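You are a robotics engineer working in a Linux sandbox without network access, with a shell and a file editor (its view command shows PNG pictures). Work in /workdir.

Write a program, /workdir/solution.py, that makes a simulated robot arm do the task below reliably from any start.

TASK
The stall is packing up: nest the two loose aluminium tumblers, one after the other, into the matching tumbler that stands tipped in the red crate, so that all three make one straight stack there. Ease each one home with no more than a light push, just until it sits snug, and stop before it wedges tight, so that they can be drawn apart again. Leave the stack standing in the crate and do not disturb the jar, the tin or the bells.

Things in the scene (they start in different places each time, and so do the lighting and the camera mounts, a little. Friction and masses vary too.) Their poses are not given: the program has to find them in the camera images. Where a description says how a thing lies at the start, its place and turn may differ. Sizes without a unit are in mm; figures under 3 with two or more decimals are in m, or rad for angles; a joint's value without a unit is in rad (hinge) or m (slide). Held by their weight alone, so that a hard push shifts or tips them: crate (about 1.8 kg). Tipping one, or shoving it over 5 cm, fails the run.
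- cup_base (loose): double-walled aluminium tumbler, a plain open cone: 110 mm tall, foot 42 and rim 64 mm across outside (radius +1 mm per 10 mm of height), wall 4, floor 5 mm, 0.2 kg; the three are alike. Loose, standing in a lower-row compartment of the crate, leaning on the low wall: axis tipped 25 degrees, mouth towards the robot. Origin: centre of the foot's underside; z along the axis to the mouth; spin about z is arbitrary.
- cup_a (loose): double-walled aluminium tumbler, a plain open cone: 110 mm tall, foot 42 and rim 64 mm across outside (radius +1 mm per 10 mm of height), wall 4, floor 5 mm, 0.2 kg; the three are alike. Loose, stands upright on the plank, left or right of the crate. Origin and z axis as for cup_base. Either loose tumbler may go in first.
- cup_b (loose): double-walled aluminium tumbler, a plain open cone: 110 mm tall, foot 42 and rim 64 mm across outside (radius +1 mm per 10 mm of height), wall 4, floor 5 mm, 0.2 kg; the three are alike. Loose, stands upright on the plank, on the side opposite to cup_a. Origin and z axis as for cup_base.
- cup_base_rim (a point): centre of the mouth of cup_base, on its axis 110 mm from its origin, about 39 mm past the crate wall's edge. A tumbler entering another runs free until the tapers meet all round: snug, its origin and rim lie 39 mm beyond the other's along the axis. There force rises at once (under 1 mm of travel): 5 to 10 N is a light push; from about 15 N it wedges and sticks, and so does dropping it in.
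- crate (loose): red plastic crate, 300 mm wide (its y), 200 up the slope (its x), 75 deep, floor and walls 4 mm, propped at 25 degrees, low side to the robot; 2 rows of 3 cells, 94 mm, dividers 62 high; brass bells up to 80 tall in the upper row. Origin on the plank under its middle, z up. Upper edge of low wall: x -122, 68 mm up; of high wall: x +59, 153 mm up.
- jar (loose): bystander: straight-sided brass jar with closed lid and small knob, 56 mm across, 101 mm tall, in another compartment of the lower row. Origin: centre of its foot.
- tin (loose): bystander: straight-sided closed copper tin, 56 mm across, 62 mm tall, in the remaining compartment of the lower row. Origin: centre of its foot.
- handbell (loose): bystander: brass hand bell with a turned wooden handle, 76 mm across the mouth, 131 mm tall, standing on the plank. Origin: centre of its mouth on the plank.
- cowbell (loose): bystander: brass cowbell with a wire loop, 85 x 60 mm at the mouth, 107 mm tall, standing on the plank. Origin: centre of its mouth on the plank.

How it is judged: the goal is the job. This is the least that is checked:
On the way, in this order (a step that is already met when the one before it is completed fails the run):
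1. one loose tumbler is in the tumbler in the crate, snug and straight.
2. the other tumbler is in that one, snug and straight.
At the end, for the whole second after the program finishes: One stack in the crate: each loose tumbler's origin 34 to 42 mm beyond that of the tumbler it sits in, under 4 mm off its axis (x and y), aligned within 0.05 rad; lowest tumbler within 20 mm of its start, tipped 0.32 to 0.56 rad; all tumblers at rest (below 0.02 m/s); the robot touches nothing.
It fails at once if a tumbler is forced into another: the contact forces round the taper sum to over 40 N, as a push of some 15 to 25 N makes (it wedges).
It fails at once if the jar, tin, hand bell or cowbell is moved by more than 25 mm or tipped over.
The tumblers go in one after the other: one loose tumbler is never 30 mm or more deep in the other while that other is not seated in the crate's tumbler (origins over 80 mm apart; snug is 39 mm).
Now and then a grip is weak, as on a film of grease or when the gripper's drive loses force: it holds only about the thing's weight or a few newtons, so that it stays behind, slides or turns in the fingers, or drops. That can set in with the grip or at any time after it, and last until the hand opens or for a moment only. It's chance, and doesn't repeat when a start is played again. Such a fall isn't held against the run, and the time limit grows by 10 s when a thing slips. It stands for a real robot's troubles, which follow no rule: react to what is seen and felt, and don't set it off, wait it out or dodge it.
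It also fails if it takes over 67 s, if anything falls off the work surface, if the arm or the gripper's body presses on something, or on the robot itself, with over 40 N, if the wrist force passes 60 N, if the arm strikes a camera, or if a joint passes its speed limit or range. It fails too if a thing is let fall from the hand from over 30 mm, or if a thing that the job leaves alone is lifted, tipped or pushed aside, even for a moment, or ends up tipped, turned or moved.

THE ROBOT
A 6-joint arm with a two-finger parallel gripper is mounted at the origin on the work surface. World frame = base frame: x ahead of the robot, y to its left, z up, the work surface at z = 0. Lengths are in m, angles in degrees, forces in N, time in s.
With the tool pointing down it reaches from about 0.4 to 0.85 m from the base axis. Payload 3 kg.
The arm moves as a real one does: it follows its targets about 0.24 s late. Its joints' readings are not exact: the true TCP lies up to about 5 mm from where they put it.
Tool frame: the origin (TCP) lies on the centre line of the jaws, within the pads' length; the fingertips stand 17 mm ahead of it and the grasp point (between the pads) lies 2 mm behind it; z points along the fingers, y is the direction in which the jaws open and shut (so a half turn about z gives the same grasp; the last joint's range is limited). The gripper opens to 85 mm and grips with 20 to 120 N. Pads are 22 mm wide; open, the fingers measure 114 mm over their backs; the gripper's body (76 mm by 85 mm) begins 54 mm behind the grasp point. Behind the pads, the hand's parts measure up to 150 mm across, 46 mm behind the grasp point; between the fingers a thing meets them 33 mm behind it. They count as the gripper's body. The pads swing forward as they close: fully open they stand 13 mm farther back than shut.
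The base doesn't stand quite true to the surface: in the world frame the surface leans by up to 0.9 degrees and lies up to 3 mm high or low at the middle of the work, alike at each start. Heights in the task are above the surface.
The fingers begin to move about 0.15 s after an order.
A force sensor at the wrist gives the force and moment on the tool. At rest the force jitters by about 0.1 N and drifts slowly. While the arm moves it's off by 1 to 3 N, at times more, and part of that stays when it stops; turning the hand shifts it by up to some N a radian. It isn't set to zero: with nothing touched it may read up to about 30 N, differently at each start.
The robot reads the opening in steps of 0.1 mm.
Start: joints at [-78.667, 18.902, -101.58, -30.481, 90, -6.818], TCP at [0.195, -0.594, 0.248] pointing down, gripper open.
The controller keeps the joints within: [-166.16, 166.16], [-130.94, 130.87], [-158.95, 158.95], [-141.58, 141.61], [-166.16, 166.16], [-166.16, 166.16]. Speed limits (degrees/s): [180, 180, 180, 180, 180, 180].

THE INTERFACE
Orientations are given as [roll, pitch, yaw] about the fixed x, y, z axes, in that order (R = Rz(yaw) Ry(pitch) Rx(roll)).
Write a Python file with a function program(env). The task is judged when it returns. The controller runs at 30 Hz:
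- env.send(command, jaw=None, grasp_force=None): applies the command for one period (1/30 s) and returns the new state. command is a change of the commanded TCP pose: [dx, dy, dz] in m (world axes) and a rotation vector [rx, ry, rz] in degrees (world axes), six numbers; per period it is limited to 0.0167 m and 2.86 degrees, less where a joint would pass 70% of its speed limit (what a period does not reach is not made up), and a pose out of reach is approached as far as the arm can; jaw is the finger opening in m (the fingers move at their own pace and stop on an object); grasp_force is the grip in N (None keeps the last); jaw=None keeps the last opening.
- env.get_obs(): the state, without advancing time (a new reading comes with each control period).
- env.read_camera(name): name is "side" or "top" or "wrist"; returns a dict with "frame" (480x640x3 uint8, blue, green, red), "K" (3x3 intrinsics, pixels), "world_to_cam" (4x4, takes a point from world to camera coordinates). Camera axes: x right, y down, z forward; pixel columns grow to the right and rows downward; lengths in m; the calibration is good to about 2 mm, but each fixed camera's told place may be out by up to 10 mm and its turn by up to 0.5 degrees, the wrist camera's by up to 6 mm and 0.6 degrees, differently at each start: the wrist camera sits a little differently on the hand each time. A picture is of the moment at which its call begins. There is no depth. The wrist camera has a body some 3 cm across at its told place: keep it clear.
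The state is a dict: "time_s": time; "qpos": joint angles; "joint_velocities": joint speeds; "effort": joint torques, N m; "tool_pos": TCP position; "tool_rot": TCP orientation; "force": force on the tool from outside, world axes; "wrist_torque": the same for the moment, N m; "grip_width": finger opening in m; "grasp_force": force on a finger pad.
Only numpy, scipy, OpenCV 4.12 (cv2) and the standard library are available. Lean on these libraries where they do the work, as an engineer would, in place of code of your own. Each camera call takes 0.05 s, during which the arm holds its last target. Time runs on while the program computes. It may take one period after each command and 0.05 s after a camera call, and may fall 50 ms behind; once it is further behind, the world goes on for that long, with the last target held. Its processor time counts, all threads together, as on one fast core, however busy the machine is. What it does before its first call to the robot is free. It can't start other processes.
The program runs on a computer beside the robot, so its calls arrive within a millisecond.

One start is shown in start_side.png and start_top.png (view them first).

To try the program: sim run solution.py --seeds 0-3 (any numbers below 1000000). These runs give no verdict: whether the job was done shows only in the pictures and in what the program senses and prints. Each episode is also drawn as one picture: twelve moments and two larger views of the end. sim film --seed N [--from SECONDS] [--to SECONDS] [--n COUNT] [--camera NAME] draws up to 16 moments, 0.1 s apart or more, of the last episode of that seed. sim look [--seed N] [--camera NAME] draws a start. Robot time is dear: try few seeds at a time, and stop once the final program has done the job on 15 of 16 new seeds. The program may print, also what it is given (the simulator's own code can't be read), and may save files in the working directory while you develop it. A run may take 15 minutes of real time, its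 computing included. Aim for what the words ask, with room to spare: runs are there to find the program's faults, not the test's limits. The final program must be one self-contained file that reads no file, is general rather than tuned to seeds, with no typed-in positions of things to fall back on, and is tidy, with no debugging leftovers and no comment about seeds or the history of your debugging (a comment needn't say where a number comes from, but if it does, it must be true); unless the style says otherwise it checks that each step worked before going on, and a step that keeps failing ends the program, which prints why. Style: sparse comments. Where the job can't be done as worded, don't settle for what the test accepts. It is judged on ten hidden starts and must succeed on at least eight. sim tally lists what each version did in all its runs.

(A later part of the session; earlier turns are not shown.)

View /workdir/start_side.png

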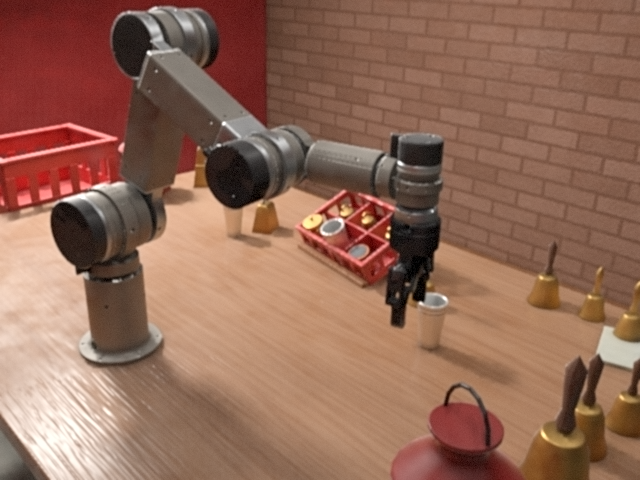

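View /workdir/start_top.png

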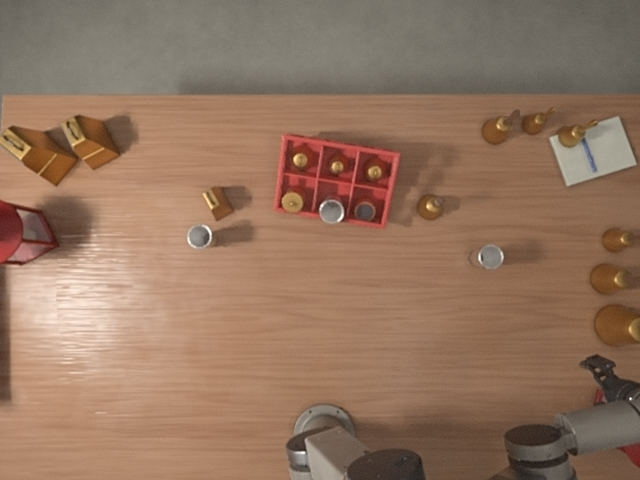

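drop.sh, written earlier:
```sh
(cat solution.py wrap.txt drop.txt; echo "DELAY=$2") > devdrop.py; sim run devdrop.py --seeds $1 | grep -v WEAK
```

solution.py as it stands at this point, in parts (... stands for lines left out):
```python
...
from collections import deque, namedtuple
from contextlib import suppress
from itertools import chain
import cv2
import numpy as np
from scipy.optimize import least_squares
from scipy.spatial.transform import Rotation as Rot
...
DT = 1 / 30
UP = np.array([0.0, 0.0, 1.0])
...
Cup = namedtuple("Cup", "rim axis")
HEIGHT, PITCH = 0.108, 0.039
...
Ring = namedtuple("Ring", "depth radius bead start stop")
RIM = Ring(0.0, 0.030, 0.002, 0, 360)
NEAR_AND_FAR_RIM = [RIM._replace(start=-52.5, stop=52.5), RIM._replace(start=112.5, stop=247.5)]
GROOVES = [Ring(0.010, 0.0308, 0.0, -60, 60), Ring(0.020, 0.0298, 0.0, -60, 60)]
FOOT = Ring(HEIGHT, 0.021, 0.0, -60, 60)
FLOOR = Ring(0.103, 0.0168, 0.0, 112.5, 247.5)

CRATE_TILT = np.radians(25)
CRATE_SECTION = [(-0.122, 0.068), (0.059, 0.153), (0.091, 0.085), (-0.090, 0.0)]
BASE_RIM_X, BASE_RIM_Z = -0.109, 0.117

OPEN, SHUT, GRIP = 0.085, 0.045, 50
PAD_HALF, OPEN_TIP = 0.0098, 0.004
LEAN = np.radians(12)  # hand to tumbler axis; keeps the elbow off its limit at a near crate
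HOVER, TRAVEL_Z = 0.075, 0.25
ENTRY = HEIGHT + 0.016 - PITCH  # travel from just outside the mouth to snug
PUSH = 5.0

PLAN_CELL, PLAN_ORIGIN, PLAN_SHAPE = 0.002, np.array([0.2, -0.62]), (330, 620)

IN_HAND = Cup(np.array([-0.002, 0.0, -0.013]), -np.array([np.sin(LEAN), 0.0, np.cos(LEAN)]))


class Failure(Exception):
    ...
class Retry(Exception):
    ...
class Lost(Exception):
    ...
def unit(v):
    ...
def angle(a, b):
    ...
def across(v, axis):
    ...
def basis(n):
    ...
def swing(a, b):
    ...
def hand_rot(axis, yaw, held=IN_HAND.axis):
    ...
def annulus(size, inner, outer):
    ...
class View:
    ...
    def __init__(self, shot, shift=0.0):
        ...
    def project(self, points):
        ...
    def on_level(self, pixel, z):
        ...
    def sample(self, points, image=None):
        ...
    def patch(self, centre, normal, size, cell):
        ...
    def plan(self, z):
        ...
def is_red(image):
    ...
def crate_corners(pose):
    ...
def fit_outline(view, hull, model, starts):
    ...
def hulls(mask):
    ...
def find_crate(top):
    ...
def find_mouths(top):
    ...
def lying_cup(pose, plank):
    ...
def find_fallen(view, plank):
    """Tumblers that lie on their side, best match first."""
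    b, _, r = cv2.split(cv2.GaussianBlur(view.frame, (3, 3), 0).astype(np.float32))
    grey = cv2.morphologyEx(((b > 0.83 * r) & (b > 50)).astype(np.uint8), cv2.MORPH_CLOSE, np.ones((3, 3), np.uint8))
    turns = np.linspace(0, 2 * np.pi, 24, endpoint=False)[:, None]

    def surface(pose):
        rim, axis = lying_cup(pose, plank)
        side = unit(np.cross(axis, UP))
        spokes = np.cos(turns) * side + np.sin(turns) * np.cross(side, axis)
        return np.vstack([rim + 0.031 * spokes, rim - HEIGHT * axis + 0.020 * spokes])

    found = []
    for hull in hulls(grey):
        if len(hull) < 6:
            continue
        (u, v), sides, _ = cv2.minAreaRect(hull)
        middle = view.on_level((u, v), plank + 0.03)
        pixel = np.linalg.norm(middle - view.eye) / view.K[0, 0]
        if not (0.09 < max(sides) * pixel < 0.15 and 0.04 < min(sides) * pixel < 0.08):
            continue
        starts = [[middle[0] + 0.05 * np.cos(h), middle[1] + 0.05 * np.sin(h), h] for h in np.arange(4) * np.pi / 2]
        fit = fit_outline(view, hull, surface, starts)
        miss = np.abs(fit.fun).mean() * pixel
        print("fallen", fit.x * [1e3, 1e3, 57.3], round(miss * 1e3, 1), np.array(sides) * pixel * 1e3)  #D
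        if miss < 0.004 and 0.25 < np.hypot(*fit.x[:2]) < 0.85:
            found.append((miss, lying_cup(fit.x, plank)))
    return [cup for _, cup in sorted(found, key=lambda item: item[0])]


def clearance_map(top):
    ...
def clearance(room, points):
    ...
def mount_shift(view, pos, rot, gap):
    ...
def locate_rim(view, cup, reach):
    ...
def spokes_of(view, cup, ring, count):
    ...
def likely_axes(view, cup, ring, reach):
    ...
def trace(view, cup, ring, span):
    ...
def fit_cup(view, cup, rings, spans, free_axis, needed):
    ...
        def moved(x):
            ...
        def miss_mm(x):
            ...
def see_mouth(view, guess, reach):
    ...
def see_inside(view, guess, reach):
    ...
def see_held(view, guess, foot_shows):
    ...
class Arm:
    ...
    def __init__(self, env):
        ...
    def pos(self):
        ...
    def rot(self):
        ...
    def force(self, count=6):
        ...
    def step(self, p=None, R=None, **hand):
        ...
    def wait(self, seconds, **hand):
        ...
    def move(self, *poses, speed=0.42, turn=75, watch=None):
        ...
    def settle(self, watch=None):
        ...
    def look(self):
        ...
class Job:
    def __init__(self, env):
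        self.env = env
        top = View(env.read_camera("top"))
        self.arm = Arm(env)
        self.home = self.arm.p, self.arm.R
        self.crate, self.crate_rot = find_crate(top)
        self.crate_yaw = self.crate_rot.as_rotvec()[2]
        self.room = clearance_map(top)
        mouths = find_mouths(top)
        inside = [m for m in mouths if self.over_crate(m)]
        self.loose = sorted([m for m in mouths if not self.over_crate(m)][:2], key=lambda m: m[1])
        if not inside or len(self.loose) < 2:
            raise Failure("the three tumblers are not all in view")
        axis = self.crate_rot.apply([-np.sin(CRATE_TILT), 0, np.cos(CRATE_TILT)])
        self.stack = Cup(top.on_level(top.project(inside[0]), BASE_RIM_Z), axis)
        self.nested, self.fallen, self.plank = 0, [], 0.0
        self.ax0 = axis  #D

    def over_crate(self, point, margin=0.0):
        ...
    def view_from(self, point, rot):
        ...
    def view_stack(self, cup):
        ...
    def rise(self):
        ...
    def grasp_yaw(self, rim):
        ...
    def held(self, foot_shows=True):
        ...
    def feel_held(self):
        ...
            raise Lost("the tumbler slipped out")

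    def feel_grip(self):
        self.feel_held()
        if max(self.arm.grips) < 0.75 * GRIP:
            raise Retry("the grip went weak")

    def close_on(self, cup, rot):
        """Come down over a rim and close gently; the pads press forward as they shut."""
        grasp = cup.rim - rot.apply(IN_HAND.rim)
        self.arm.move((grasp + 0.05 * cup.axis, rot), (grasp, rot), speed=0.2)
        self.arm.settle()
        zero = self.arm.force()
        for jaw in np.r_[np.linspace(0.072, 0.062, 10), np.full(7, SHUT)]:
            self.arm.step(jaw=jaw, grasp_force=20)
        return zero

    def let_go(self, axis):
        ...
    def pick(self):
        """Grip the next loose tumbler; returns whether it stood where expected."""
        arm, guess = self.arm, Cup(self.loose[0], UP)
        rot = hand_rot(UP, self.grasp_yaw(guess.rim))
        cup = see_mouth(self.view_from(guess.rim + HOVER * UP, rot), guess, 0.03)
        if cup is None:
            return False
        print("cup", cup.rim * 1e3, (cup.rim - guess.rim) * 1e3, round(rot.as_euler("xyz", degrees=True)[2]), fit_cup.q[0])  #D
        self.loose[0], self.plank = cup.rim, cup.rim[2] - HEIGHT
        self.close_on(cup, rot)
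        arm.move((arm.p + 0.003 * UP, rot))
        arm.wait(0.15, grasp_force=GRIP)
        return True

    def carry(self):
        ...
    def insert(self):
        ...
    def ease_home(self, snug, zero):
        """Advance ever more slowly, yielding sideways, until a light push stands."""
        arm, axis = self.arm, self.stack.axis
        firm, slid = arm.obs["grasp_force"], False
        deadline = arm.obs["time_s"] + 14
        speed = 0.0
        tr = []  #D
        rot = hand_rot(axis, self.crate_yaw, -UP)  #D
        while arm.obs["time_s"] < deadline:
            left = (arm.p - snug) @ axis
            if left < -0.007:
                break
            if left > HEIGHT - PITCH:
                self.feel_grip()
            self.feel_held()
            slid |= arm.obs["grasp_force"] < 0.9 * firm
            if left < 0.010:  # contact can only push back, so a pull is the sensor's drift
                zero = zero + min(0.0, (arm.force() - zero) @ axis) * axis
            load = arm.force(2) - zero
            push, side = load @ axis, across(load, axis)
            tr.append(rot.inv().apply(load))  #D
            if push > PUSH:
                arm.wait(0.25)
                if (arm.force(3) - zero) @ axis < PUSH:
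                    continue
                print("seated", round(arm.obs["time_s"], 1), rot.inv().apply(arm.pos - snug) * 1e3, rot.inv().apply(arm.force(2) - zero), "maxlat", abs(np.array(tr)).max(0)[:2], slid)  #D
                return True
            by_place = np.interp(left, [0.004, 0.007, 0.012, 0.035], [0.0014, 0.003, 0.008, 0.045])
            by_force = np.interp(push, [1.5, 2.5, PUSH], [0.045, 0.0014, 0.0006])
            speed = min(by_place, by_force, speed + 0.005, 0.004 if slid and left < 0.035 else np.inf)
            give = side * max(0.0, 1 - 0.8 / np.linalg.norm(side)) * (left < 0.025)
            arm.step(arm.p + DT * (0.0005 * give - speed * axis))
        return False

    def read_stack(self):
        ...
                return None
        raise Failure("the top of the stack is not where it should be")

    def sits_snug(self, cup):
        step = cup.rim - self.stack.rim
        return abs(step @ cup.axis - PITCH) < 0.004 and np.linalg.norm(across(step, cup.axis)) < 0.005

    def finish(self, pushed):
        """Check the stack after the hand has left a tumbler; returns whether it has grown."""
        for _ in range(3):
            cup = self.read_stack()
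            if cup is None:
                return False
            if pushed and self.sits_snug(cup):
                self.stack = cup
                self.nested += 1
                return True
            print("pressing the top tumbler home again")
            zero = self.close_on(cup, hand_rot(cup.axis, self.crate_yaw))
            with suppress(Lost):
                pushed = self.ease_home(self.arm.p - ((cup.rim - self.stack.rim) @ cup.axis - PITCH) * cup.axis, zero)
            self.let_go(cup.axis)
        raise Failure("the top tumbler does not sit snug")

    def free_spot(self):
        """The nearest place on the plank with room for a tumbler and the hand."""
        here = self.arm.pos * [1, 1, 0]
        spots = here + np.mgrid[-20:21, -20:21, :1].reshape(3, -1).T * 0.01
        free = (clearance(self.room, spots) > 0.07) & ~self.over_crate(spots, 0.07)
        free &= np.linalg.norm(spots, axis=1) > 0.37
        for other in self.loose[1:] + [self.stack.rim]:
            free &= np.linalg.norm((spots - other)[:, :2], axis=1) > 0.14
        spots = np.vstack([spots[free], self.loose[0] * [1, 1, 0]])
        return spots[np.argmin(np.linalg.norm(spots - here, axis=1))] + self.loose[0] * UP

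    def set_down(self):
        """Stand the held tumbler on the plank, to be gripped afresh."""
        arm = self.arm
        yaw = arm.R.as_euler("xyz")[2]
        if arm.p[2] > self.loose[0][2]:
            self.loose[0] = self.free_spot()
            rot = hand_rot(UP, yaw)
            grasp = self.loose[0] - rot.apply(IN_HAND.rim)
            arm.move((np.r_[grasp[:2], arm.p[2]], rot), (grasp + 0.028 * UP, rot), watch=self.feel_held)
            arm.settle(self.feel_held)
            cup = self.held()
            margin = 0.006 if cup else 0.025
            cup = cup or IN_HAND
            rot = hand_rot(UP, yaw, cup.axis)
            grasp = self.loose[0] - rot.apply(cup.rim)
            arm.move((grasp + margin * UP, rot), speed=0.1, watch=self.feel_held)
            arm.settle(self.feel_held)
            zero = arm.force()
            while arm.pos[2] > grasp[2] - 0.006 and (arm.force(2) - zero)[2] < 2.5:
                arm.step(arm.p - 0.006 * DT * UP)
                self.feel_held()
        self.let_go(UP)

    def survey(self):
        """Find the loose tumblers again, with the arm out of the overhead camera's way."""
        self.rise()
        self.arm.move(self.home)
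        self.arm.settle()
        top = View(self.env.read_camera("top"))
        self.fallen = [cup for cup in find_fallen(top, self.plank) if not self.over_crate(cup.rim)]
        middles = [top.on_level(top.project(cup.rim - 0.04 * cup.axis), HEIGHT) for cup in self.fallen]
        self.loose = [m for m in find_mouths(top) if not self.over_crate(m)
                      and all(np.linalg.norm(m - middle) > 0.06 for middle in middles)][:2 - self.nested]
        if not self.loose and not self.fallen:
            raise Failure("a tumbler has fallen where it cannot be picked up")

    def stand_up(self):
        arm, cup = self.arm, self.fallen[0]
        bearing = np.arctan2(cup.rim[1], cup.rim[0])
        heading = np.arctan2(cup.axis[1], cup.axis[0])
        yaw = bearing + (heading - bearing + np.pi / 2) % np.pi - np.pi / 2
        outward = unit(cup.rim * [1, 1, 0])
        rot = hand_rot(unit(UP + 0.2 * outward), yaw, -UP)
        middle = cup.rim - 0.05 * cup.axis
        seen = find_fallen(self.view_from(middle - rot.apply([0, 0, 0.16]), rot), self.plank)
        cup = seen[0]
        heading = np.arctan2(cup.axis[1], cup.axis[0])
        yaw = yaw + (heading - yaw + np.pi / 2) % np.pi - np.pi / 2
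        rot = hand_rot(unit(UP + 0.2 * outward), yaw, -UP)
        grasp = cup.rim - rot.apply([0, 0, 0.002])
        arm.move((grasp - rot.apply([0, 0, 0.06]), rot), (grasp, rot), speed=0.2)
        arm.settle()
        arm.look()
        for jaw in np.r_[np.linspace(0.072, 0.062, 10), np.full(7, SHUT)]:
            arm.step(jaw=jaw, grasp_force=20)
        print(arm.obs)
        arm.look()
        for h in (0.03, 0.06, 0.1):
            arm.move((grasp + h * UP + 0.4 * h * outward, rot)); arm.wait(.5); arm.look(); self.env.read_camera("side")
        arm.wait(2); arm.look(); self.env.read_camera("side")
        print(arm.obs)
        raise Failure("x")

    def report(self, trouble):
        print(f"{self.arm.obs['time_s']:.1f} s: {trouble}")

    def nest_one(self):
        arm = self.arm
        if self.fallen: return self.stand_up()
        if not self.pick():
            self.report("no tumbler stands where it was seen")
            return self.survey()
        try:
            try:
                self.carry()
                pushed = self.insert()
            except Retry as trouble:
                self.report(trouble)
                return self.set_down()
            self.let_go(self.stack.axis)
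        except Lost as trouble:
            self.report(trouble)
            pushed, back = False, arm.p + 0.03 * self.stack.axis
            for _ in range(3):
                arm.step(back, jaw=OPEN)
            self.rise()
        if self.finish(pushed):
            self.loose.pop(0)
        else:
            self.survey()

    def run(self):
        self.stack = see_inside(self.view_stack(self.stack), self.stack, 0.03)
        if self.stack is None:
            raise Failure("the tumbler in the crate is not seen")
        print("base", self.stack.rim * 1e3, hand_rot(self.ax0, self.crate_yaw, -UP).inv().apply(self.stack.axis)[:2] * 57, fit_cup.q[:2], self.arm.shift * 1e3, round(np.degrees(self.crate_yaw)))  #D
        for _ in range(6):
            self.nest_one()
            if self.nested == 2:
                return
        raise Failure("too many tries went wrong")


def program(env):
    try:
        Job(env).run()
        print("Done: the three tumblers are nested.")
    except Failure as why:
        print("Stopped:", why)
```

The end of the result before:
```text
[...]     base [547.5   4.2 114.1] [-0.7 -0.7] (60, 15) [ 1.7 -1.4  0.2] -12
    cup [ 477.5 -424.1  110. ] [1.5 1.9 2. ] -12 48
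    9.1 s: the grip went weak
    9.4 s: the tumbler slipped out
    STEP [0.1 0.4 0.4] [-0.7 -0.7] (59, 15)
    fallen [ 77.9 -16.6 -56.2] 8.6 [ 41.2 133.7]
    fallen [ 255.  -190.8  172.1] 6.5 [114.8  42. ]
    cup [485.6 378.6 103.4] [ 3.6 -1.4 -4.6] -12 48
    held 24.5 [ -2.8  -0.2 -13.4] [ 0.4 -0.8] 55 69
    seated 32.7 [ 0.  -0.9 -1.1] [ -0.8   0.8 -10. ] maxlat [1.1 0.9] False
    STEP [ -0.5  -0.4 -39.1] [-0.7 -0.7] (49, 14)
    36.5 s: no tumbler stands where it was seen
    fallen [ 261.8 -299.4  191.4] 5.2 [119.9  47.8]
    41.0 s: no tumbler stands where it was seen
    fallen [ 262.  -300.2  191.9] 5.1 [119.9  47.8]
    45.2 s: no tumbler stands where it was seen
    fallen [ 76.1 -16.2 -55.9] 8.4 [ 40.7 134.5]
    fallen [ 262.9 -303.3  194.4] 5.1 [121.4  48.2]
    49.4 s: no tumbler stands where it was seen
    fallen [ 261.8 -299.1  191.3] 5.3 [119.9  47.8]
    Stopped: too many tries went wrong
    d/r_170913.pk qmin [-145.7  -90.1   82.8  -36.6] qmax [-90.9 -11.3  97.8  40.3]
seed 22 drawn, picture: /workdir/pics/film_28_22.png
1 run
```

```bash
cd /workdir; python3 - <<'E'
s=open('solution.py').read()
def R(a,b):
    global s
    assert a in s,a
    s=s.replace(a,b)
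R('''    b, _, r = cv2.split(cv2.GaussianBlur(view.frame, (3, 3), 0).astype(np.float32))
    grey = cv2.morphologyEx(((b > 0.83 * r) & (b > 50)).astype(np.uint8), cv2.MORPH_CLOSE, np.ones((3, 3), np.uint8))
''','''    b, _, r = cv2.split(cv2.GaussianBlur(view.frame, (3, 3), 0).astype(np.float32) + 1)
    grey = (b / r > np.median((b / r)[::4, ::4]) + 0.16) & (b > 40)
    grey = cv2.morphologyEx(grey.astype(np.uint8), cv2.MORPH_CLOSE, np.ones((3, 3), np.uint8))
    grey = cv2.morphologyEx(grey, cv2.MORPH_OPEN, np.ones((5, 5), np.uint8))
    find_fallen.m = grey  #D
''')
R("rim + 0.031 * spokes, rim - HEIGHT * axis + 0.020 * spokes","rim + 0.029 * spokes, rim - HEIGHT * axis + 0.018 * spokes")
R("0.04 < min(sides)","0.035 < min(sides)")
open('solution.py','w').write(s)
E
cat > t10.py <<'E'
from solution import *
import pickle
np.set_printoptions(precision=1,suppress=True)
D=pickle.load(open(f'd/r_170913.pk','rb'));I=[]
for n,o,c in D['S'][5:14]:
    if n=='top' or o['time_s']>36:
        print(n,o['time_s']);v=View(c);find_fallen(v,0.);im=c['frame'].copy()
        cv2.drawContours(im,cv2.findContours(find_fallen.m,0,1)[0],-1,(0,255,0));I.append(im)
cv2.imwrite('m.png',np.vstack([np.hstack(I[i:i+2]) for i in range(0,4,2)]))
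E
python3 t10.py
```

View /workdir/m.png

```text
top 14.4833
fallen [ 68.7 564.1  38.4] 17.1 [93.  72.4]
fallen [ 255.  -193.5  174.4] 2.6 [114.9  50.5]
wrist 36.475
fallen [103.5 -28.1  27.8] 8.3 [123.4  39.6]
fallen [ 126.9 -266.9    5.2] 5.8 [99.1 54.9]
fallen [ 260.  -304.7  197.4] 3.4 [127.9  58.7]
top 39.0917
fallen [ 263.5 -301.6  193.3] 2.2 [123.1  54.8]
wrist 41.0167
fallen [ 261.4 -299.6  194.5] 1.7 [126.8  46.5]
top 43.3333
fallen [ 263.5 -301.6  193.2] 2.1 [122.7  55.8]
wrist 45.1833
fallen [ 261.4 -299.6  194.5] 1.7 [126.9  46.5]
```

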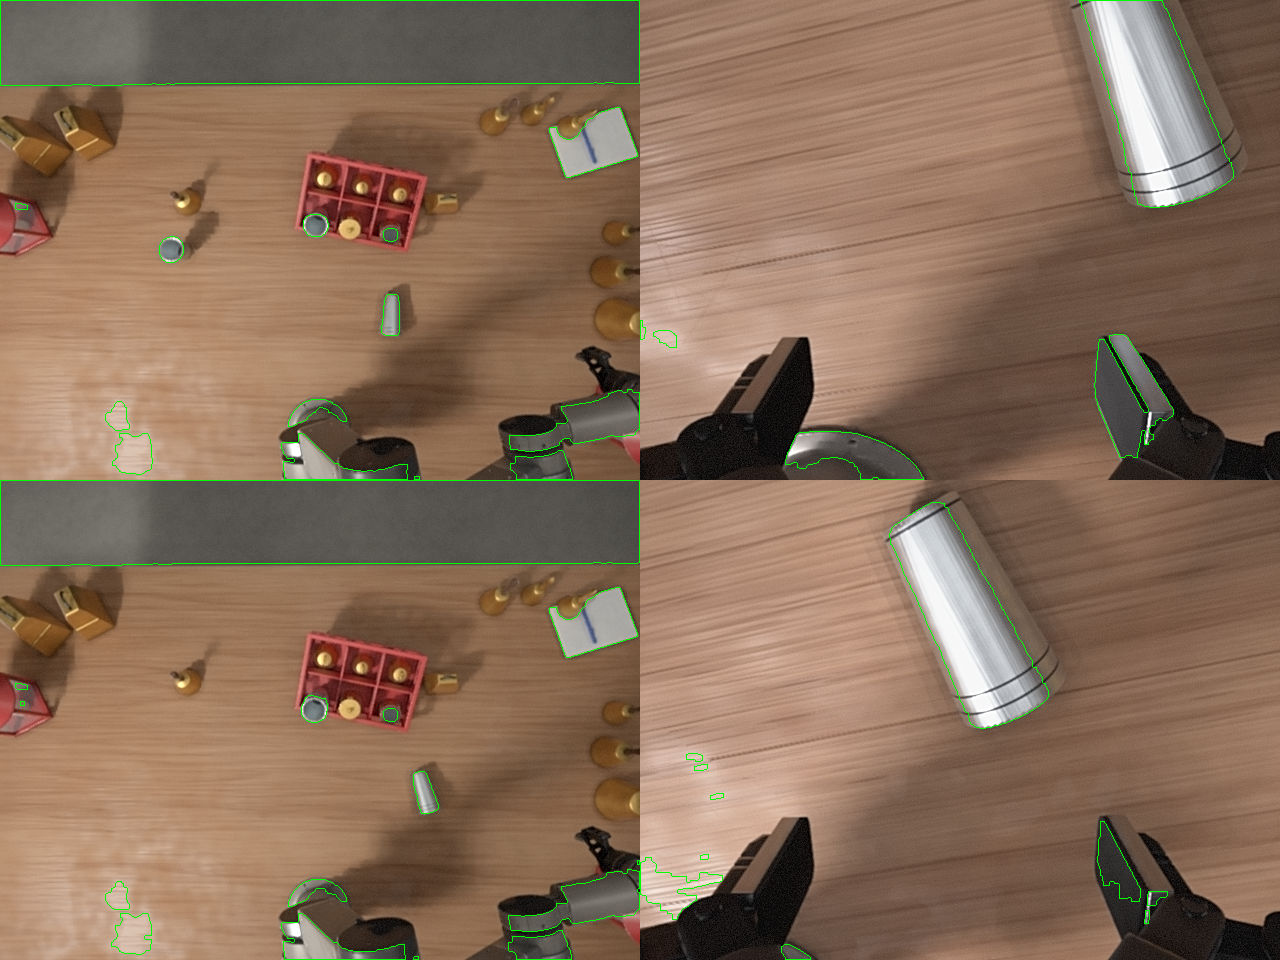

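```bash
cd /workdir; sed -i 's/        if self.fallen: return self.stand_up()/        if not self.loose:\n            self.survey()\n        if not self.loose:\n            return self.stand_up()/' solution.py; sh drop.sh 22 1.5;  python3 -c "
import cv2,numpy as np,pickle,glob
D=pickle.load(open(f'd/r_170913.pk','rb'))
I=[s[2]['frame'] for s in D['S'][-11:]];I=[I[i] for i in (0,1,2,4,6,8,7,9,10)]
cv2.imwrite('m.png',np.vstack([np.hstack(I[i:i+3]) for i in range(0,9,3)]))
"
```

View /workdir/m.png

```text
seed 22: ran (49.15 s, 0.1 s of it while the program computed)
  peaks (forces smoothed over 0.04 s; joint_speed as a share of its limit): {'wrist_N': 24.52, 'joint_speed': 0.62}
  printed:
    base [547.5   4.2 114.1] [-0.7 -0.7] (60, 15) [ 1.7 -1.4  0.2] -12
    cup [ 477.5 -424.1  110. ] [1.5 1.9 2. ] -12 48
    9.1 s: the grip went weak
    9.4 s: the tumbler slipped out
    STEP [0.1 0.4 0.4] [-0.7 -0.7] (59, 15)
    fallen [ 69.3 563.2  38.4] 17.1 [92.9 72.2]
    fallen [ 255.1 -193.2  174.4] 2.6 [114.7  50.4]
    cup [485.6 378.6 103.3] [ 3.6 -1.4 -4.7] -12 48
    held 24.6 [ -2.8  -0.2 -13.4] [ 0.4 -0.8] 55 69
    seated 32.7 [ 0.1 -0.9 -1. ] [ -0.9   0.9 -10.3] maxlat [1.1 0.8] False
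    STEP [ -0.4  -0.5 -39.2] [-0.7 -0.8] (49, 12)
    fallen [ 263.1 -302.7  193.3] 2.1 [123.5  55.9]
    fallen [ 260.2 -298.3  195.9] 1.5 [122.1  47.8]
    {'time_s': 42.6667, 'qpos': array([ -58.7,   28.6, -146.1,  -73.6,   88.1,  -74.5]), 'joint_velocities': array([ 0.1, -0.1, -0. ,  0. ,  0. , -0.1]), 'effort': array([-15.3,  -0.8,  -8. , -12. ,  -1.5,  -1.3]), 'tool_pos': array([ 0.3, -0.3,  0. ]), 'tool_rot': array([-169.8,    4.7,   16.4]), 'force': array([-3.5, -6.1, -6.7]), 'wrist_torque': array([-0.2,  0.6,  0.1]), 'grasp_force': 20.34599816892296, 'grip_width': 0.062271999999999994}
    {'time_s': 47.75, 'qpos': array([ -57.8,    8.9, -134.7,  -42.4,   88.3,  -73.7]), 'joint_velocities': array([ 0. ,  0. , -0.1, -0.1,  0. , -0. ]), 'effort': array([ 15.8, -53.3,  34.1,   1.9,   1.5,   1.3]), 'tool_pos': array([ 0.3, -0.3,  0.1]), 'tool_rot': array([-169.8,    4.7,   16.4]), 'force': array([ -2. ,  -7.8, -15.5]), 'wrist_torque': array([-0.8,  0.2, -0. ]), 'grasp_force': 22.399279311066493, 'grip_width': 0.062132999999999994}
    Stopped: x
    d/r_170913.pk qmin [-146.1  -90.1   83.4  -74.5] qmax [-90.9 -11.5  97.8  40.3]
seed 22 drawn, picture: /workdir/pics/film_29_22.png
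1 run
```

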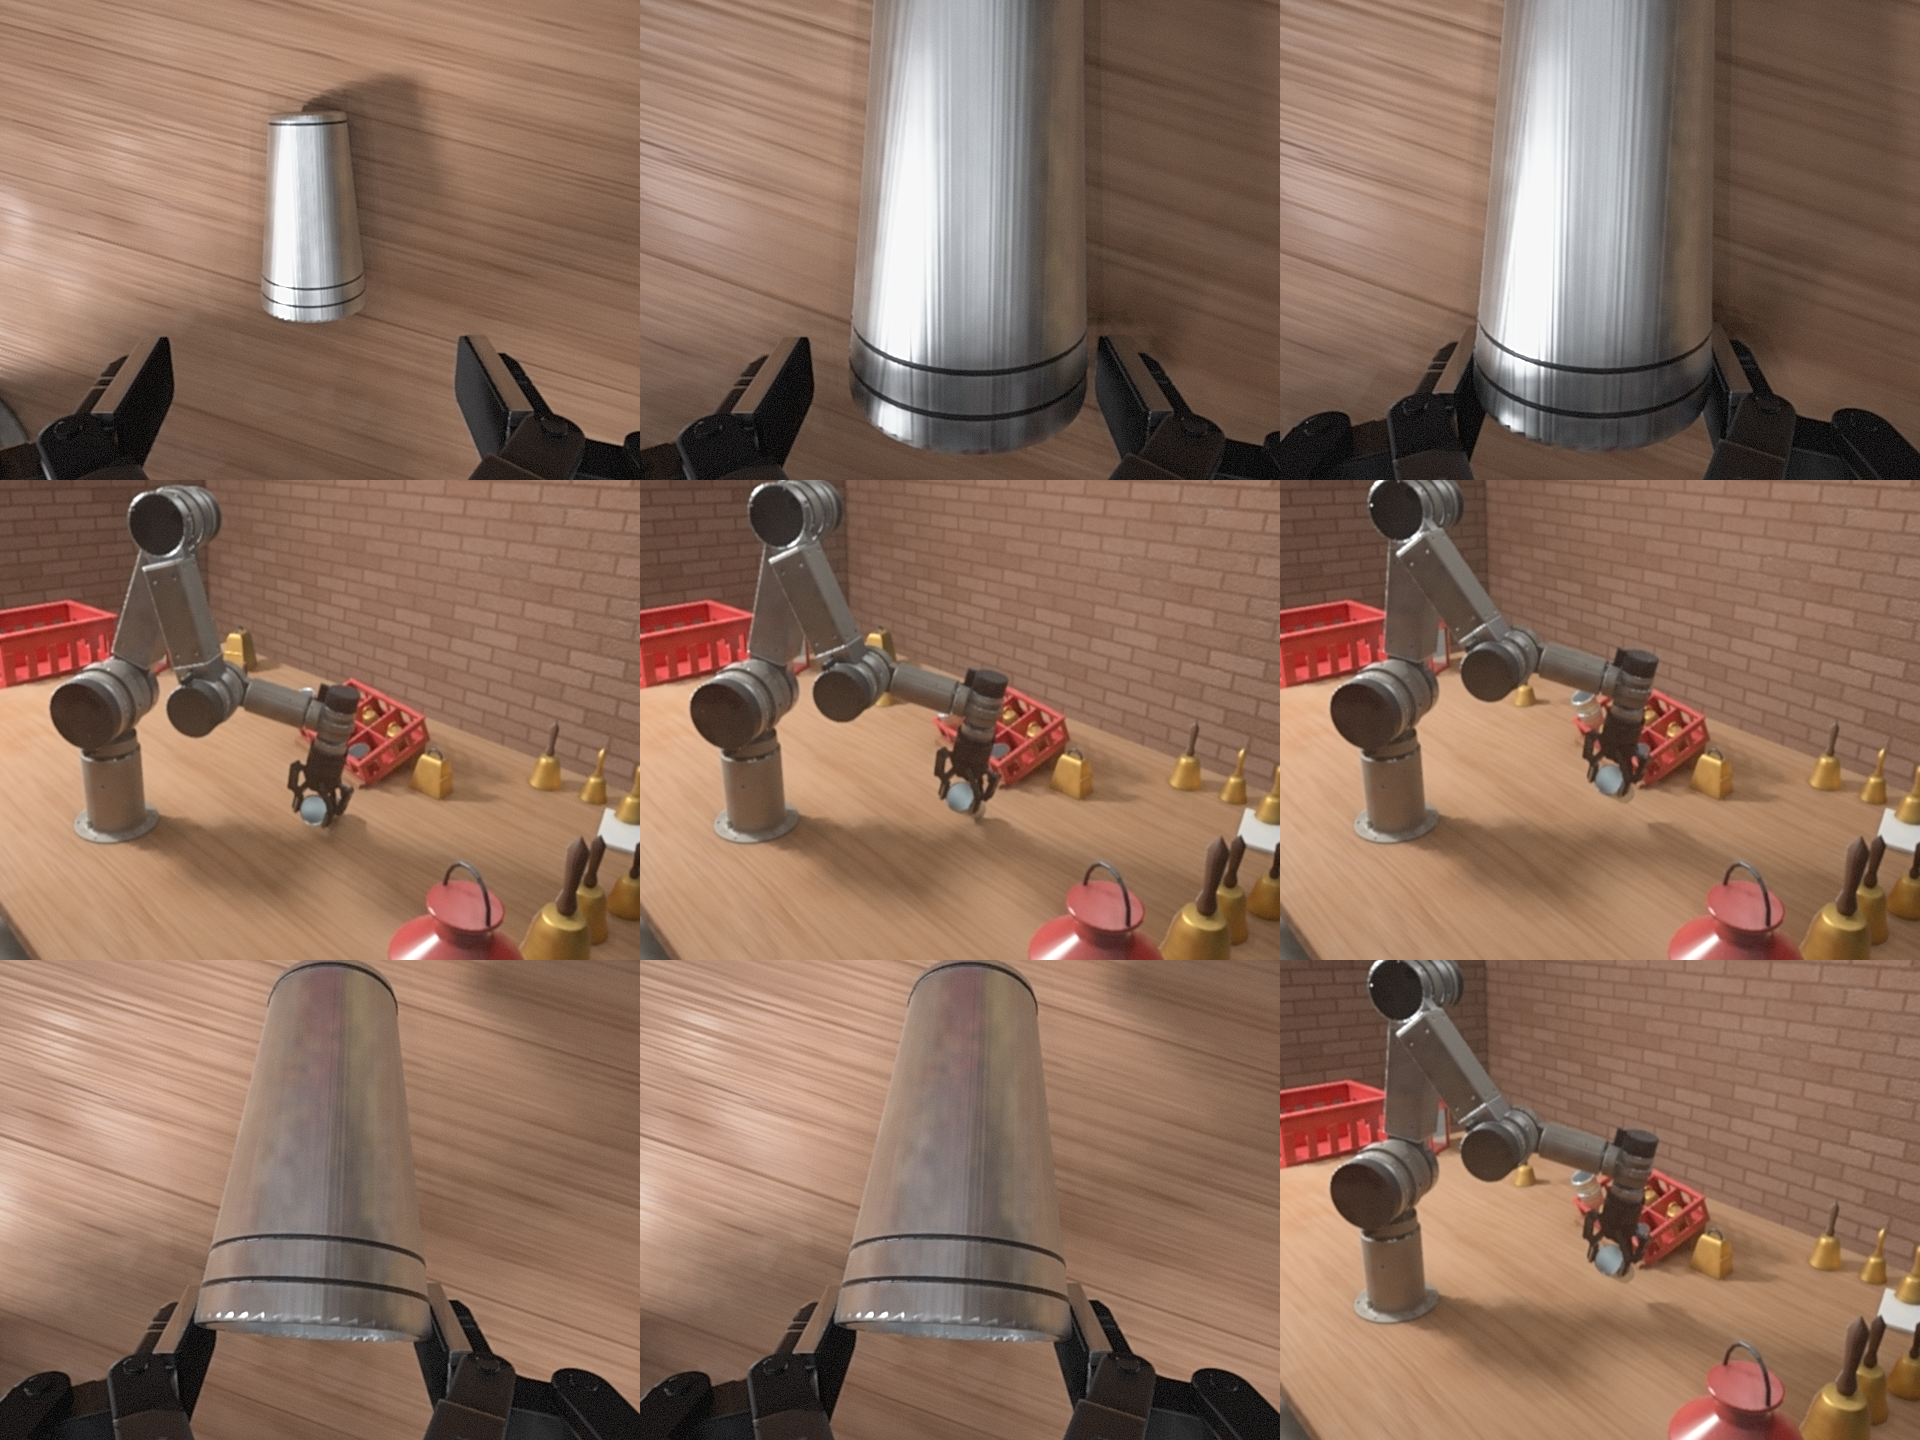

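```bash
cd /workdir; python3 - <<'E'
s=open('solution.py').read()
a=s.index("        print(arm.obs)\n        arm.look()"); b=s.index('        raise Failure("x")')
s=s[:a]+'''        arm.move((grasp + 0.085 * UP + 0.03 * outward, rot))
        w = arm.obs["grip_width"]
        for jaw in np.arange(w - 0.002, w + 0.0013, 0.0002):
            arm.wait(0.3, jaw=jaw)
            print(round(jaw * 1e3, 2), arm.obs["grip_width"], arm.obs["grasp_force"], arm.obs["wrist_torque"] * 100)
            arm.look()
'''+s[b:]
open('solution.py','w').write(s)
E
sh drop.sh 22 1.5 | tail -22;  python3 -c "
import cv2,numpy as np,pickle,glob
D=pickle.load(open(f'd/r_170913.pk','rb'))
I=[cv2.resize(s[2]['frame'],None,fx=.6,fy=.6) for s in D['S'][-12:]]
cv2.imwrite('m.png',np.vstack([np.hstack(I[i:i+4]) for i in range(0,12,4)]))
"
```

View /workdir/m.png

```text
    fallen [ 285.8 -210.   181.4] 1.0 [120.2  49.7]
    60.27 0.062271999999999994 22.3594007268548 [-68.6  23.5  -9.9]
    60.47 0.062271999999999994 22.37167298560962 [-68.7  23.7  -8.6]
    60.67 0.062271999999999994 22.367867573630065 [-70.9  24.  -10.3]
    60.87 0.062271999999999994 22.37056149635464 [-69.4  23.5 -10.9]
    61.07 0.062271999999999994 22.37141450867057 [-70.8  23.1  -9.4]
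    61.27 0.062271999999999994 22.37171284854412 [-70.5  22.9 -10.7]
    61.47 0.062271999999999994 22.371574798598886 [-70.7  22.7 -12.8]
    61.67 0.062271999999999994 22.37112626200542 [-70.4  22.5 -10.8]
    61.87 0.062271999999999994 22.37143896287307 [-69.3  23.3 -10. ]
    62.07 0.062271999999999994 22.37123651895672 [-69.9  23.3  -9.4]
    62.27 0.062271999999999994 19.329692767350934 [-69.8  23.3  -9.9]
    62.47 0.06255 14.654123245272785 [-71.   21.1 -11.2]
    62.67 0.062689 10.355251165456139 [-69.   17.8 -10.5]
    62.87 0.062828 6.973306167055853 [-68.9  17.4 -10.5]
    63.07 0.063106 4.2297055656672455 [-71.9  17.6 -10. ]
    63.27 0.063245 2.1658131502044853 [-69.2  16.9 -11. ]
    63.47 0.063523 0.24740692035265965 [-57.   20.  -10.1]
    Stopped: x
    d/r_170913.pk qmin [-153.5  -89.7   83.4  -48.3] qmax [-90.9 -11.4  97.8  40.3]
seed 22 drawn, picture: /workdir/pics/film_30_22.png
1 run
```

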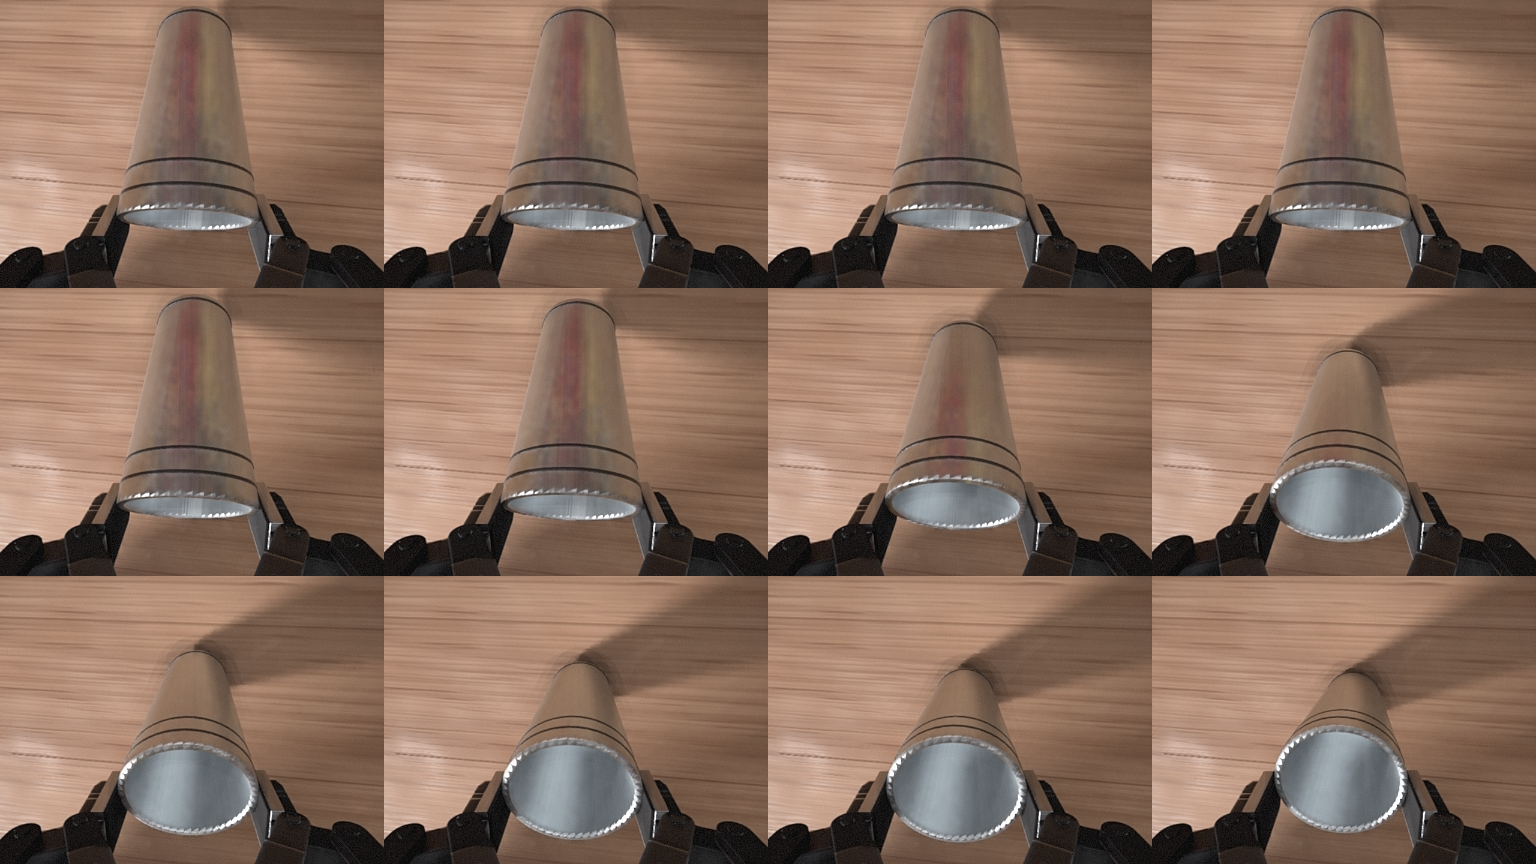

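```bash
cd /workdir; python3 -c "
import numpy as np,pickle
np.set_printoptions(precision=2,suppress=True)
D=pickle.load(open(f'd/r_170913.pk','rb'));ax=np.array([-.413,.088,.906]);c=0
L=[l for l in D['log'] if 30.5<l['time_s']<33.3]
for l in L: c+=l['cmd'][:3]@ax;print(round(l['time_s'],2),round(c*1e3,2),round((l['tool_pos']-L[0]['tool_pos'])@ax*1e3,2),round((l['force']-L[0]['force'])@ax,1),end=' | ')
"; python3 - <<'E'
s=open('solution.py').read()
def R(a,b):
    global s
    assert a in s,a
    s=s.replace(a,b)
a=s.index("    def free_spot(self)"); b=s.index("    def set_down")
s=s[:a]+'''    def plank_at(self, point):
        y, z = np.array(sorted(self.levels)).T
        return np.interp(point[1], y, z)

    def free_spot(self, room, others):
        """Rim position of a tumbler stood on the nearest part of the plank that has room."""
        here = self.arm.pos * [1, 1, 0]
        spots = here + np.mgrid[-30:31, -30:31, :1].reshape(3, -1).T * 0.01
        reach = np.linalg.norm(spots, axis=1)
        free = (clearance(self.room, spots) > room) & ~self.over_crate(spots, room)
        free &= (reach > 0.38) & (reach < 0.72) & (spots[:, 0] > 0.25)
        for other in others + [self.stack.rim]:
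            free &= np.linalg.norm((spots - other)[:, :2], axis=1) > room + 0.07
        if not free.any():
            raise Failure("there is no room to put the tumbler down")
        spot = spots[free][np.argmin(np.linalg.norm(spots[free] - here, axis=1))]
        return spot + (self.plank_at(spot) + HEIGHT) * UP

    def lower(self, z, watch=None):
        """Creep down to a height, or until something is touched."""
        arm, zero = self.arm, self.arm.force()
        while arm.p[2] > z and (arm.force(2) - zero)[2] < 2.5:
            arm.step(arm.p - 0.007 * DT * UP)
            if watch:
                watch()

'''+s[b:]
R('''            self.loose[0] = self.free_spot()
''','''            if np.linalg.norm((arm.p - self.loose[0])[:2]) > 0.06:
                self.loose[0] = self.free_spot(0.07, self.loose[1:])
''')
R('''            zero = arm.force()
            while arm.pos[2] > grasp[2] - 0.006 and (arm.force(2) - zero)[2] < 2.5:
                arm.step(arm.p - 0.006 * DT * UP)
                self.feel_held()
''','''            self.lower(grasp[2] - 0.007, self.feel_held)
''')
R("margin = 0.006 if cup","margin = 0.007 if cup")
R('''        for jaw in np.r_[np.linspace(0.072, 0.062, 10), np.full(7, SHUT)]:
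            self.arm.step(jaw=jaw, grasp_force=20)
        return zero
''','''        self.pinch()
        return zero
''')
R('''    def close_on(self, cup, rot):
        """Come down over a rim and close gently; the pads press forward as they shut."""
''','''    def pinch(self):
        """Close gently: the pads press forward as they shut."""
        for jaw in np.r_[np.linspace(0.072, 0.062, 10), np.full(7, SHUT)]:
            self.arm.step(jaw=jaw, grasp_force=20)

    def close_on(self, cup, rot):
''')
R("        self.loose[0], self.plank = cup.rim, cup.rim[2] - HEIGHT\n","        self.loose[0] = cup.rim\n        self.levels.append((cup.rim[1], cup.rim[2] - HEIGHT))\n")
R("        self.nested, self.fallen, self.plank = 0, [], 0.0\n","        self.nested = 0\n        self.levels = []\n")
R("BASE_RIM_X, BASE_RIM_Z = -0.109, 0.117","BASE_RIM_Z = 0.115")
a=s.index("    def survey(self)")
s=s[:a]+'''    def survey(self):
        """Find a missing tumbler, with the arm out of the overhead camera's way."""
        self.rise()
        self.arm.move(self.home)
        self.arm.settle()
        while self.arm.obs["time_s"] < LATE:
            top = View(self.env.read_camera("top"))
            fallen = [cup for cup in find_fallen(top, 0.0) if not self.over_crate(cup.rim)]
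            middles = [top.on_level(top.project(cup.rim - 0.04 * cup.axis), HEIGHT) for cup in fallen]
            self.loose = [m for m in find_mouths(top) if not self.over_crate(m)
                          and all(np.linalg.norm(m - middle) > 0.06 for middle in middles)][:2 - self.nested]
            if self.loose:
                return
            if not fallen:
                break
            self.arm.wait(0.5)
            again = find_fallen(View(self.env.read_camera("top")), 0.0)
            if any(np.linalg.norm(cup.rim - fallen[0].rim) < 0.004 for cup in again):  # has stopped rolling
                return self.stand_up(fallen[0])
        raise Failure("a tumbler has fallen where it cannot be picked up")

    def over_fallen(self, cup):
        """Tool rotation with the jaws across a lying tumbler, leaning outward near the robot."""
        bearing = np.arctan2(cup.rim[1], cup.rim[0])
        yaw = bearing + (np.arctan2(cup.axis[1], cup.axis[0]) - bearing + np.pi / 2) % np.pi - np.pi / 2
        lean = np.interp(np.hypot(*cup.rim[:2]), [0.33, 0.42], [0.28, 0.0])
        return hand_rot(unit(UP + lean * unit(cup.rim * [1, 1, 0])), yaw, -UP)

    def stand_up(self, guess):
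        """Pinch a lying tumbler at its rim, lift it, and ease the grip until it hangs upright."""
        arm, rot = self.arm, self.over_fallen(guess)
        above = guess.rim - 0.05 * guess.axis - rot.apply([0, 0, 0.17])
        arm.move((np.r_[above[:2], TRAVEL_Z], rot))
        seen = find_fallen(self.view_from(above, rot), self.plank_at(guess.rim))
        seen = [cup for cup in seen if np.linalg.norm(cup.rim - guess.rim) < 0.1]
        if not seen:
            return self.report("no tumbler lies where it was seen")
        cup, rot = seen[0], self.over_fallen(seen[0])
        fingers = cup.rim + np.outer([-0.05, 0, 0.05], rot.apply([0, 1, 0]))
        if (clearance(self.room, fingers).min() < 0.012 or self.over_crate(fingers, 0.02).any()
                or np.linalg.norm((cup.rim - self.stack.rim)[:2]) < 0.09):
            raise Failure("a fallen tumbler lies too close to other things to be picked up")
        arm.move((cup.rim - rot.apply([0, 0, 0.07]), rot), (cup.rim - rot.apply([0, 0, 0.007]), rot), speed=0.2)
        arm.settle()
        self.lower(cup.rim[2])
        self.pinch()
        spot = self.free_spot(0.10, [])
        level = hand_rot(UP, rot.as_euler("xyz")[2], -UP)
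        try:
            arm.move((np.r_[arm.p[:2], spot[2] + 0.012], rot), (spot + 0.012 * UP, level), speed=0.25,
                     watch=self.feel_held)
            arm.settle(self.feel_held)
        except Lost as trouble:
            self.report(trouble)
            return arm.wait(0.4, jaw=OPEN)
        jaw = arm.obs["grip_width"]
        while arm.obs["grasp_force"] > 5.5:
            jaw += 0.0007 * DT
            arm.step(jaw=jaw)
        arm.wait(0.3)
        arm.move((spot - 0.003 * UP, level), speed=0.03)
        arm.wait(0.3)
        self.let_go(UP)
        self.loose = [spot]

    def report(self, trouble):
        print(f"{self.arm.obs['time_s']:.1f} s: {trouble}")

    def nest_next(self):
        arm = self.arm
        if not self.pick():
            self.loose = []
            return self.report("no tumbler stands where it was seen")
        try:
            try:
                self.carry()
                pushed = self.insert()
            except Retry as trouble:
                self.report(trouble)
                return self.set_down()
            self.let_go(self.stack.axis)
        except Lost as trouble:
            self.report(trouble)
            pushed, back = False, arm.p + 0.03 * self.stack.axis
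            for _ in range(3):
                arm.step(back, jaw=OPEN)
            self.rise()
        self.loose.pop(0)
        self.check_stack(pushed)

    def run(self):
        self.stack = see_inside(self.view_stack(self.stack), self.stack, 0.03)
        if self.stack is None:
            raise Failure("the tumbler in the crate is not seen")
        print("base", self.stack.rim * 1e3, hand_rot(self.ax0, self.crate_yaw, -UP).inv().apply(self.stack.axis)[:2] * 57, fit_cup.q[:2], self.arm.shift * 1e3, round(np.degrees(self.crate_yaw)))  #D
        self.levels.append((self.stack.rim[1], self.stack.rim[2] - BASE_RIM_Z))
        for _ in range(9):
            if self.loose:
                self.nest_next()
            else:
                self.survey()
            if self.nested == 2:
                return
        raise Failure("too many tries went wrong")


'''+s[s.index("def program(env)"):]
R('''    def finish(self, pushed):
        """Check the stack after the hand has left a tumbler; returns whether it has grown."""''','''    def check_stack(self, pushed):
        """Count a tumbler that has joined the stack, once it has had its push and sits snug."""''')
R('''                return False
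            if pushed and''','''                return
            if pushed and''')
R('''                self.nested += 1
                return True''','''                self.nested += 1
                return''')
R("PUSH = 5.0","PUSH = 5.0\nLATE = 70")
open('solution.py','w').write(s)
E
sh drop.sh 22-24 1.5
```

```text
30.53 -1.5 0.0 0.0 | 30.57 -2.94 -1.48 -0.7 | 30.6 -4.31 -2.97 -0.6 | 30.63 -5.61 -4.46 -0.3 | 30.67 -6.83 -5.93 -0.3 | 30.7 -7.99 -7.39 -0.5 | 30.73 -9.09 -8.82 0.0 | 30.77 -10.13 -10.21 -0.2 | 30.8 -11.11 -11.56 -0.3 | 30.83 -12.04 -12.86 -0.2 | 30.87 -12.92 -14.11 -0.4 | 30.9 -13.75 -15.31 -0.3 | 30.93 -14.54 -16.45 -0.7 | 30.97 -15.29 -17.55 -0.3 | 31.0 -15.99 -18.59 -0.2 | 31.03 -16.66 -19.57 -0.6 | 31.07 -17.29 -20.52 -0.6 | 31.1 -17.89 -21.41 -0.2 | 31.13 -18.46 -22.26 -0.2 | 31.17 -19.0 -23.06 -0.3 | 31.2 -19.5 -23.82 -0.6 | 31.23 -19.98 -24.55 -0.3 | 31.27 -20.44 -25.24 0.0 | 31.3 -20.87 -25.88 -0.2 | 31.33 -21.27 -26.5 -0.1 | 31.37 -21.66 -27.07 -0.2 | 31.4 -22.02 -27.63 -0.3 | 31.43 -22.37 -28.15 -0.2 | 31.47 -22.69 -28.65 0.3 | 31.5 -23.0 -29.11 0.2 | 31.53 -23.3 -29.56 0.4 | 31.57 -23.57 -29.97 0.2 | 31.6 -23.84 -30.37 0.2 | 31.63 -24.09 -30.74 -0.2 | 31.67 -24.34 -31.1 0.1 | 31.7 -24.58 -31.44 0.2 | 31.73 -24.81 -31.75 0.1 | 31.77 -25.03 -32.06 0.3 | 31.8 -25.24 -32.35 0.0 | 31.83 -25.45 -32.63 -0.3 | 31.87 -25.65 -32.9 0.0 | 31.9 -25.85 -33.15 0.1 | 31.93 -26.03 -33.4 -0.2 | 31.97 -26.22 -33.64 0.0 | 32.0 -26.39 -33.87 -0.1 | 32.03 -26.56 -34.09 0.1 | 32.07 -26.72 -34.3 0.3 | 32.1 -26.88 -34.5 -0.1 | 32.13 -27.04 -34.7 -0.0 | 32.17 -27.18 -34.89 0.0 | 32.2 -27.33 -35.08 0.0 | 32.23 -27.47 -35.25 -0.0 | 32.27 -27.6 -35.42 -0.1 | 32.3 -27.73 -35.59 0.2 | 32.33 -27.85 -35.75 -0.0 | 32.37 -27.98 -35.91 -0.2 | 32.4 -28.09 -36.06 -0.2 | 32.43 -28.21 -36.2 -0.2 | 32.47 -28.31 -36.34 0.1 | 32.5 -28.42 -36.48 0.2 | 32.53 -28.52 -36.61 0.4 | 32.57 -28.62 -36.73 0.3 | 32.6 -28.72 -36.85 0.3 | 32.63 -28.81 -36.97 0.4 | 32.67 -28.91 -37.08 0.4 |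 32.7 -29.0 -37.19 0.2 | 32.73 -29.09 -37.3 0.6 | 32.77 -29.18 -37.4 1.0 | 32.8 -29.27 -37.5 0.9 | 32.83 -29.35 -37.6 1.0 | 32.87 -29.44 -37.69 1.1 | 32.9 -29.52 -37.78 1.1 | 32.93 -29.6 -37.87 1.1 | 32.97 -29.68 -37.96 1.2 | 33.0 -29.76 -38.05 1.2 | 33.03 -29.84 -38.14 1.1 | 33.07 -29.92 -38.22 1.4 | 33.1 -29.99 -38.3 1.5 | 33.13 -30.06 -38.38 1.8 | 33.17 -30.14 -38.47 1.8 | 33.2 -30.21 -38.54 2.1 | 33.23 -30.28 -38.62 2.0 | 33.27 -30.34 -38.7 2.0 | seed 22: ran (63.01 s, 0.17 s of it while the program computed)
  peaks (forces smoothed over 0.04 s; joint_speed as a share of its limit): {'wrist_N': 25.12, 'joint_speed': 0.62}
  printed:
    base [547.4   4.2 114.2] [-1.  -0.6] (59, 13) [ 1.7 -1.4  0.2] -12
    cup [ 477.5 -424.1  109.9] [1.5 1.9 1.9] -12 48
    9.3 s: the grip went weak
    9.5 s: the tumbler slipped out
    STEP [ 0.5  0.3 -0.1] [-0.7 -0.8] (59, 16)
    cup [485.6 378.7 103.3] [ 3.6 -1.3 -4.7] -12 48
    held 19.3 [ -2.8  -0.2 -13.3] [ 0.4 -0.8] 55 69
    seated 27.9 [-0.  -1.1 -0.4] [-0.9  1.7 -9.9] maxlat [1.3 1.3] False
    STEP [ -0.9  -0.6 -38.4] [-0.9 -0.7] (46, 12)
    fallen [ 65.3 566.   44.6] 17.2 [93.6 72.9]
    fallen [ 295.3 -270.3  188.2] 2.1 [120.4  55.5]
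    fallen [ 295.3 -270.3  188.2] 2.1 [120.4  55.5]
    fallen [ 295.  -270.7  191. ] 1.6 [119.7  46.6]
    cup [ 306.1 -269.5  109.7] [11.5 -0.2  0.8] -12 48
    held 51.7 [ -2.2  -0.3 -13.6] [ 0.7 -1.3] 55 67
    seated 59.5 [ 0.1 -0.  -1.3] [-0.7 -1.9 -8.6] maxlat [1.  1.6] False
    STEP [  0.    0.1 -39. ] [-0.8 -0.7] (49, 13)
    Done: the three tumblers are nested.
    d/r_170913.pk qmin [-153.1  -93.6   82.9  -64.2] qmax [-90.9  -6.8  97.8  40.3]
seed 23: ran (47.85 s, 0.07 s of it while the program computed)
  peaks (forces smoothed over 0.04 s; joint_speed as a share of its limit): {'wrist_N': 25.04, 'joint_speed': 0.62}
  printed:
    base [490.1 -58.2 113.4] [-0.2 -1. ] (59, 18) [ 0.8 -1.   7. ] -20
    cup [ 452.1 -191.5  109.7] [-3.9  0.5  1.7] 25 45
    8.5 s: the grip went weak
    held 10.7 [-12.4  -0.1   8.3] [-2.5 -1.3] 54 64
    cup [380.6  35.2 107.5] [0.8 1.9 1.1] -20 47
    held 19.5 [ -1.6  -0.2 -13.7] [ 1.  -0.9] 55 64
    seated 26.3 [ 1.   1.2 -2.5] [ 1.1 -0.3 -6.7] maxlat [1.9 1. ] False
    STEP [  0.8   2.  -41.1] [-0.1 -0.9] (45, 12)
    cup [468.7 360.7 102.5] [-5.3  0.7 -5.5] -20 48
    held 36.5 [ -2.2  -0.1 -14.5] [ 0.7 -0. ] 55 63
    seated 44.3 [-0.2  0.4 -1.2] [-0.8 -2.3 -5.6] maxlat [1.2 2.3] False
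    STEP [ -1.1   0.8 -37.4] [-0.2 -0.7] (49, 16)
    Done: the three tumblers are nested.
    d/r_173167.pk qmin [-149.6  -97.7   80.5  -51.8] qmax [-101.6   -6.8   98.8   46.9]
seed 24: ran (77.63 s, 0.28 s of it while the program computed)
  peaks (forces smoothed over 0.04 s; joint_speed as a share of its limit): {'wrist_N': 23.29, 'joint_speed': 0.61}
  printed:
    base [527.7  51.3 113.4] [-0.2 -0.1] (49, 13) [-4.8  4.  -0.1] 23
    cup [ 539.4 -369.4  109.2] [  1.4 -13.4   1.2] 23 45
    8.1 s: the grip went weak
    9.3 s: the tumbler slipped out
    STEP [ 0.2 -0.3 -0.5] [-0.3 -0.3] (46, 13)
    cup [390.3 370.1 103.7] [  8.3 -13.9  -4.3] 23 47
    19.6 s: the tumbler has shifted in the hand
    held 22.0 [ -2.3  -0.1 -13.3] [ 4.2 -0.6] 55 58
    cup [402.8 -16.  107.8] [-0.4  0.6  0.9] 23 46
    held 31.1 [ -2.   -0.3 -13.1] [ 1.1 -0.7] 55 69
    seated 39.6 [ 0.   0.5 -0.2] [ 0.4  1.2 -6.7] maxlat [0.9 1.1] False
    STEP [  0.3  -0.4 -39.1] [ 0.1 -0.2] (48, 18)
    fallen [ 470.7 -463.9  241. ] 3.6 [127.8  50.6]
    fallen [ 470.8 -463.9  241.4] 3.5 [127.8  50.6]
    fallen [ 469.5 -474.8  240.6] 1.2 [118.3  57.7]
    cup [ 477.7 -466.2  110.4] [8.2 9.3 1.2] 23 46
    held 65.2 [ -1.9  -0.4 -13.2] [ 1.1 -0.4] 55 70
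    seated 74.0 [-0.4  0.3  0.2] [-0.9 -0.3 -8.7] maxlat [1.1 1. ] False
    STEP [  0.1  -0.4 -38.2] [ 0.3 -0.3] (46, 14)
    Done: the three tumblers are nested.
    d/r_173209.pk qmin [-147.2  -89.6   78.7  -71. ] qmax [-89.  -10.5  97.9  72.1]
seed 22 drawn, picture: /workdir/pics/film_33_22.png
seed 23 drawn, picture: /workdir/pics/film_33_23.png
seed 24 drawn, picture: /workdir/pics/film_33_24.png
3 run
```

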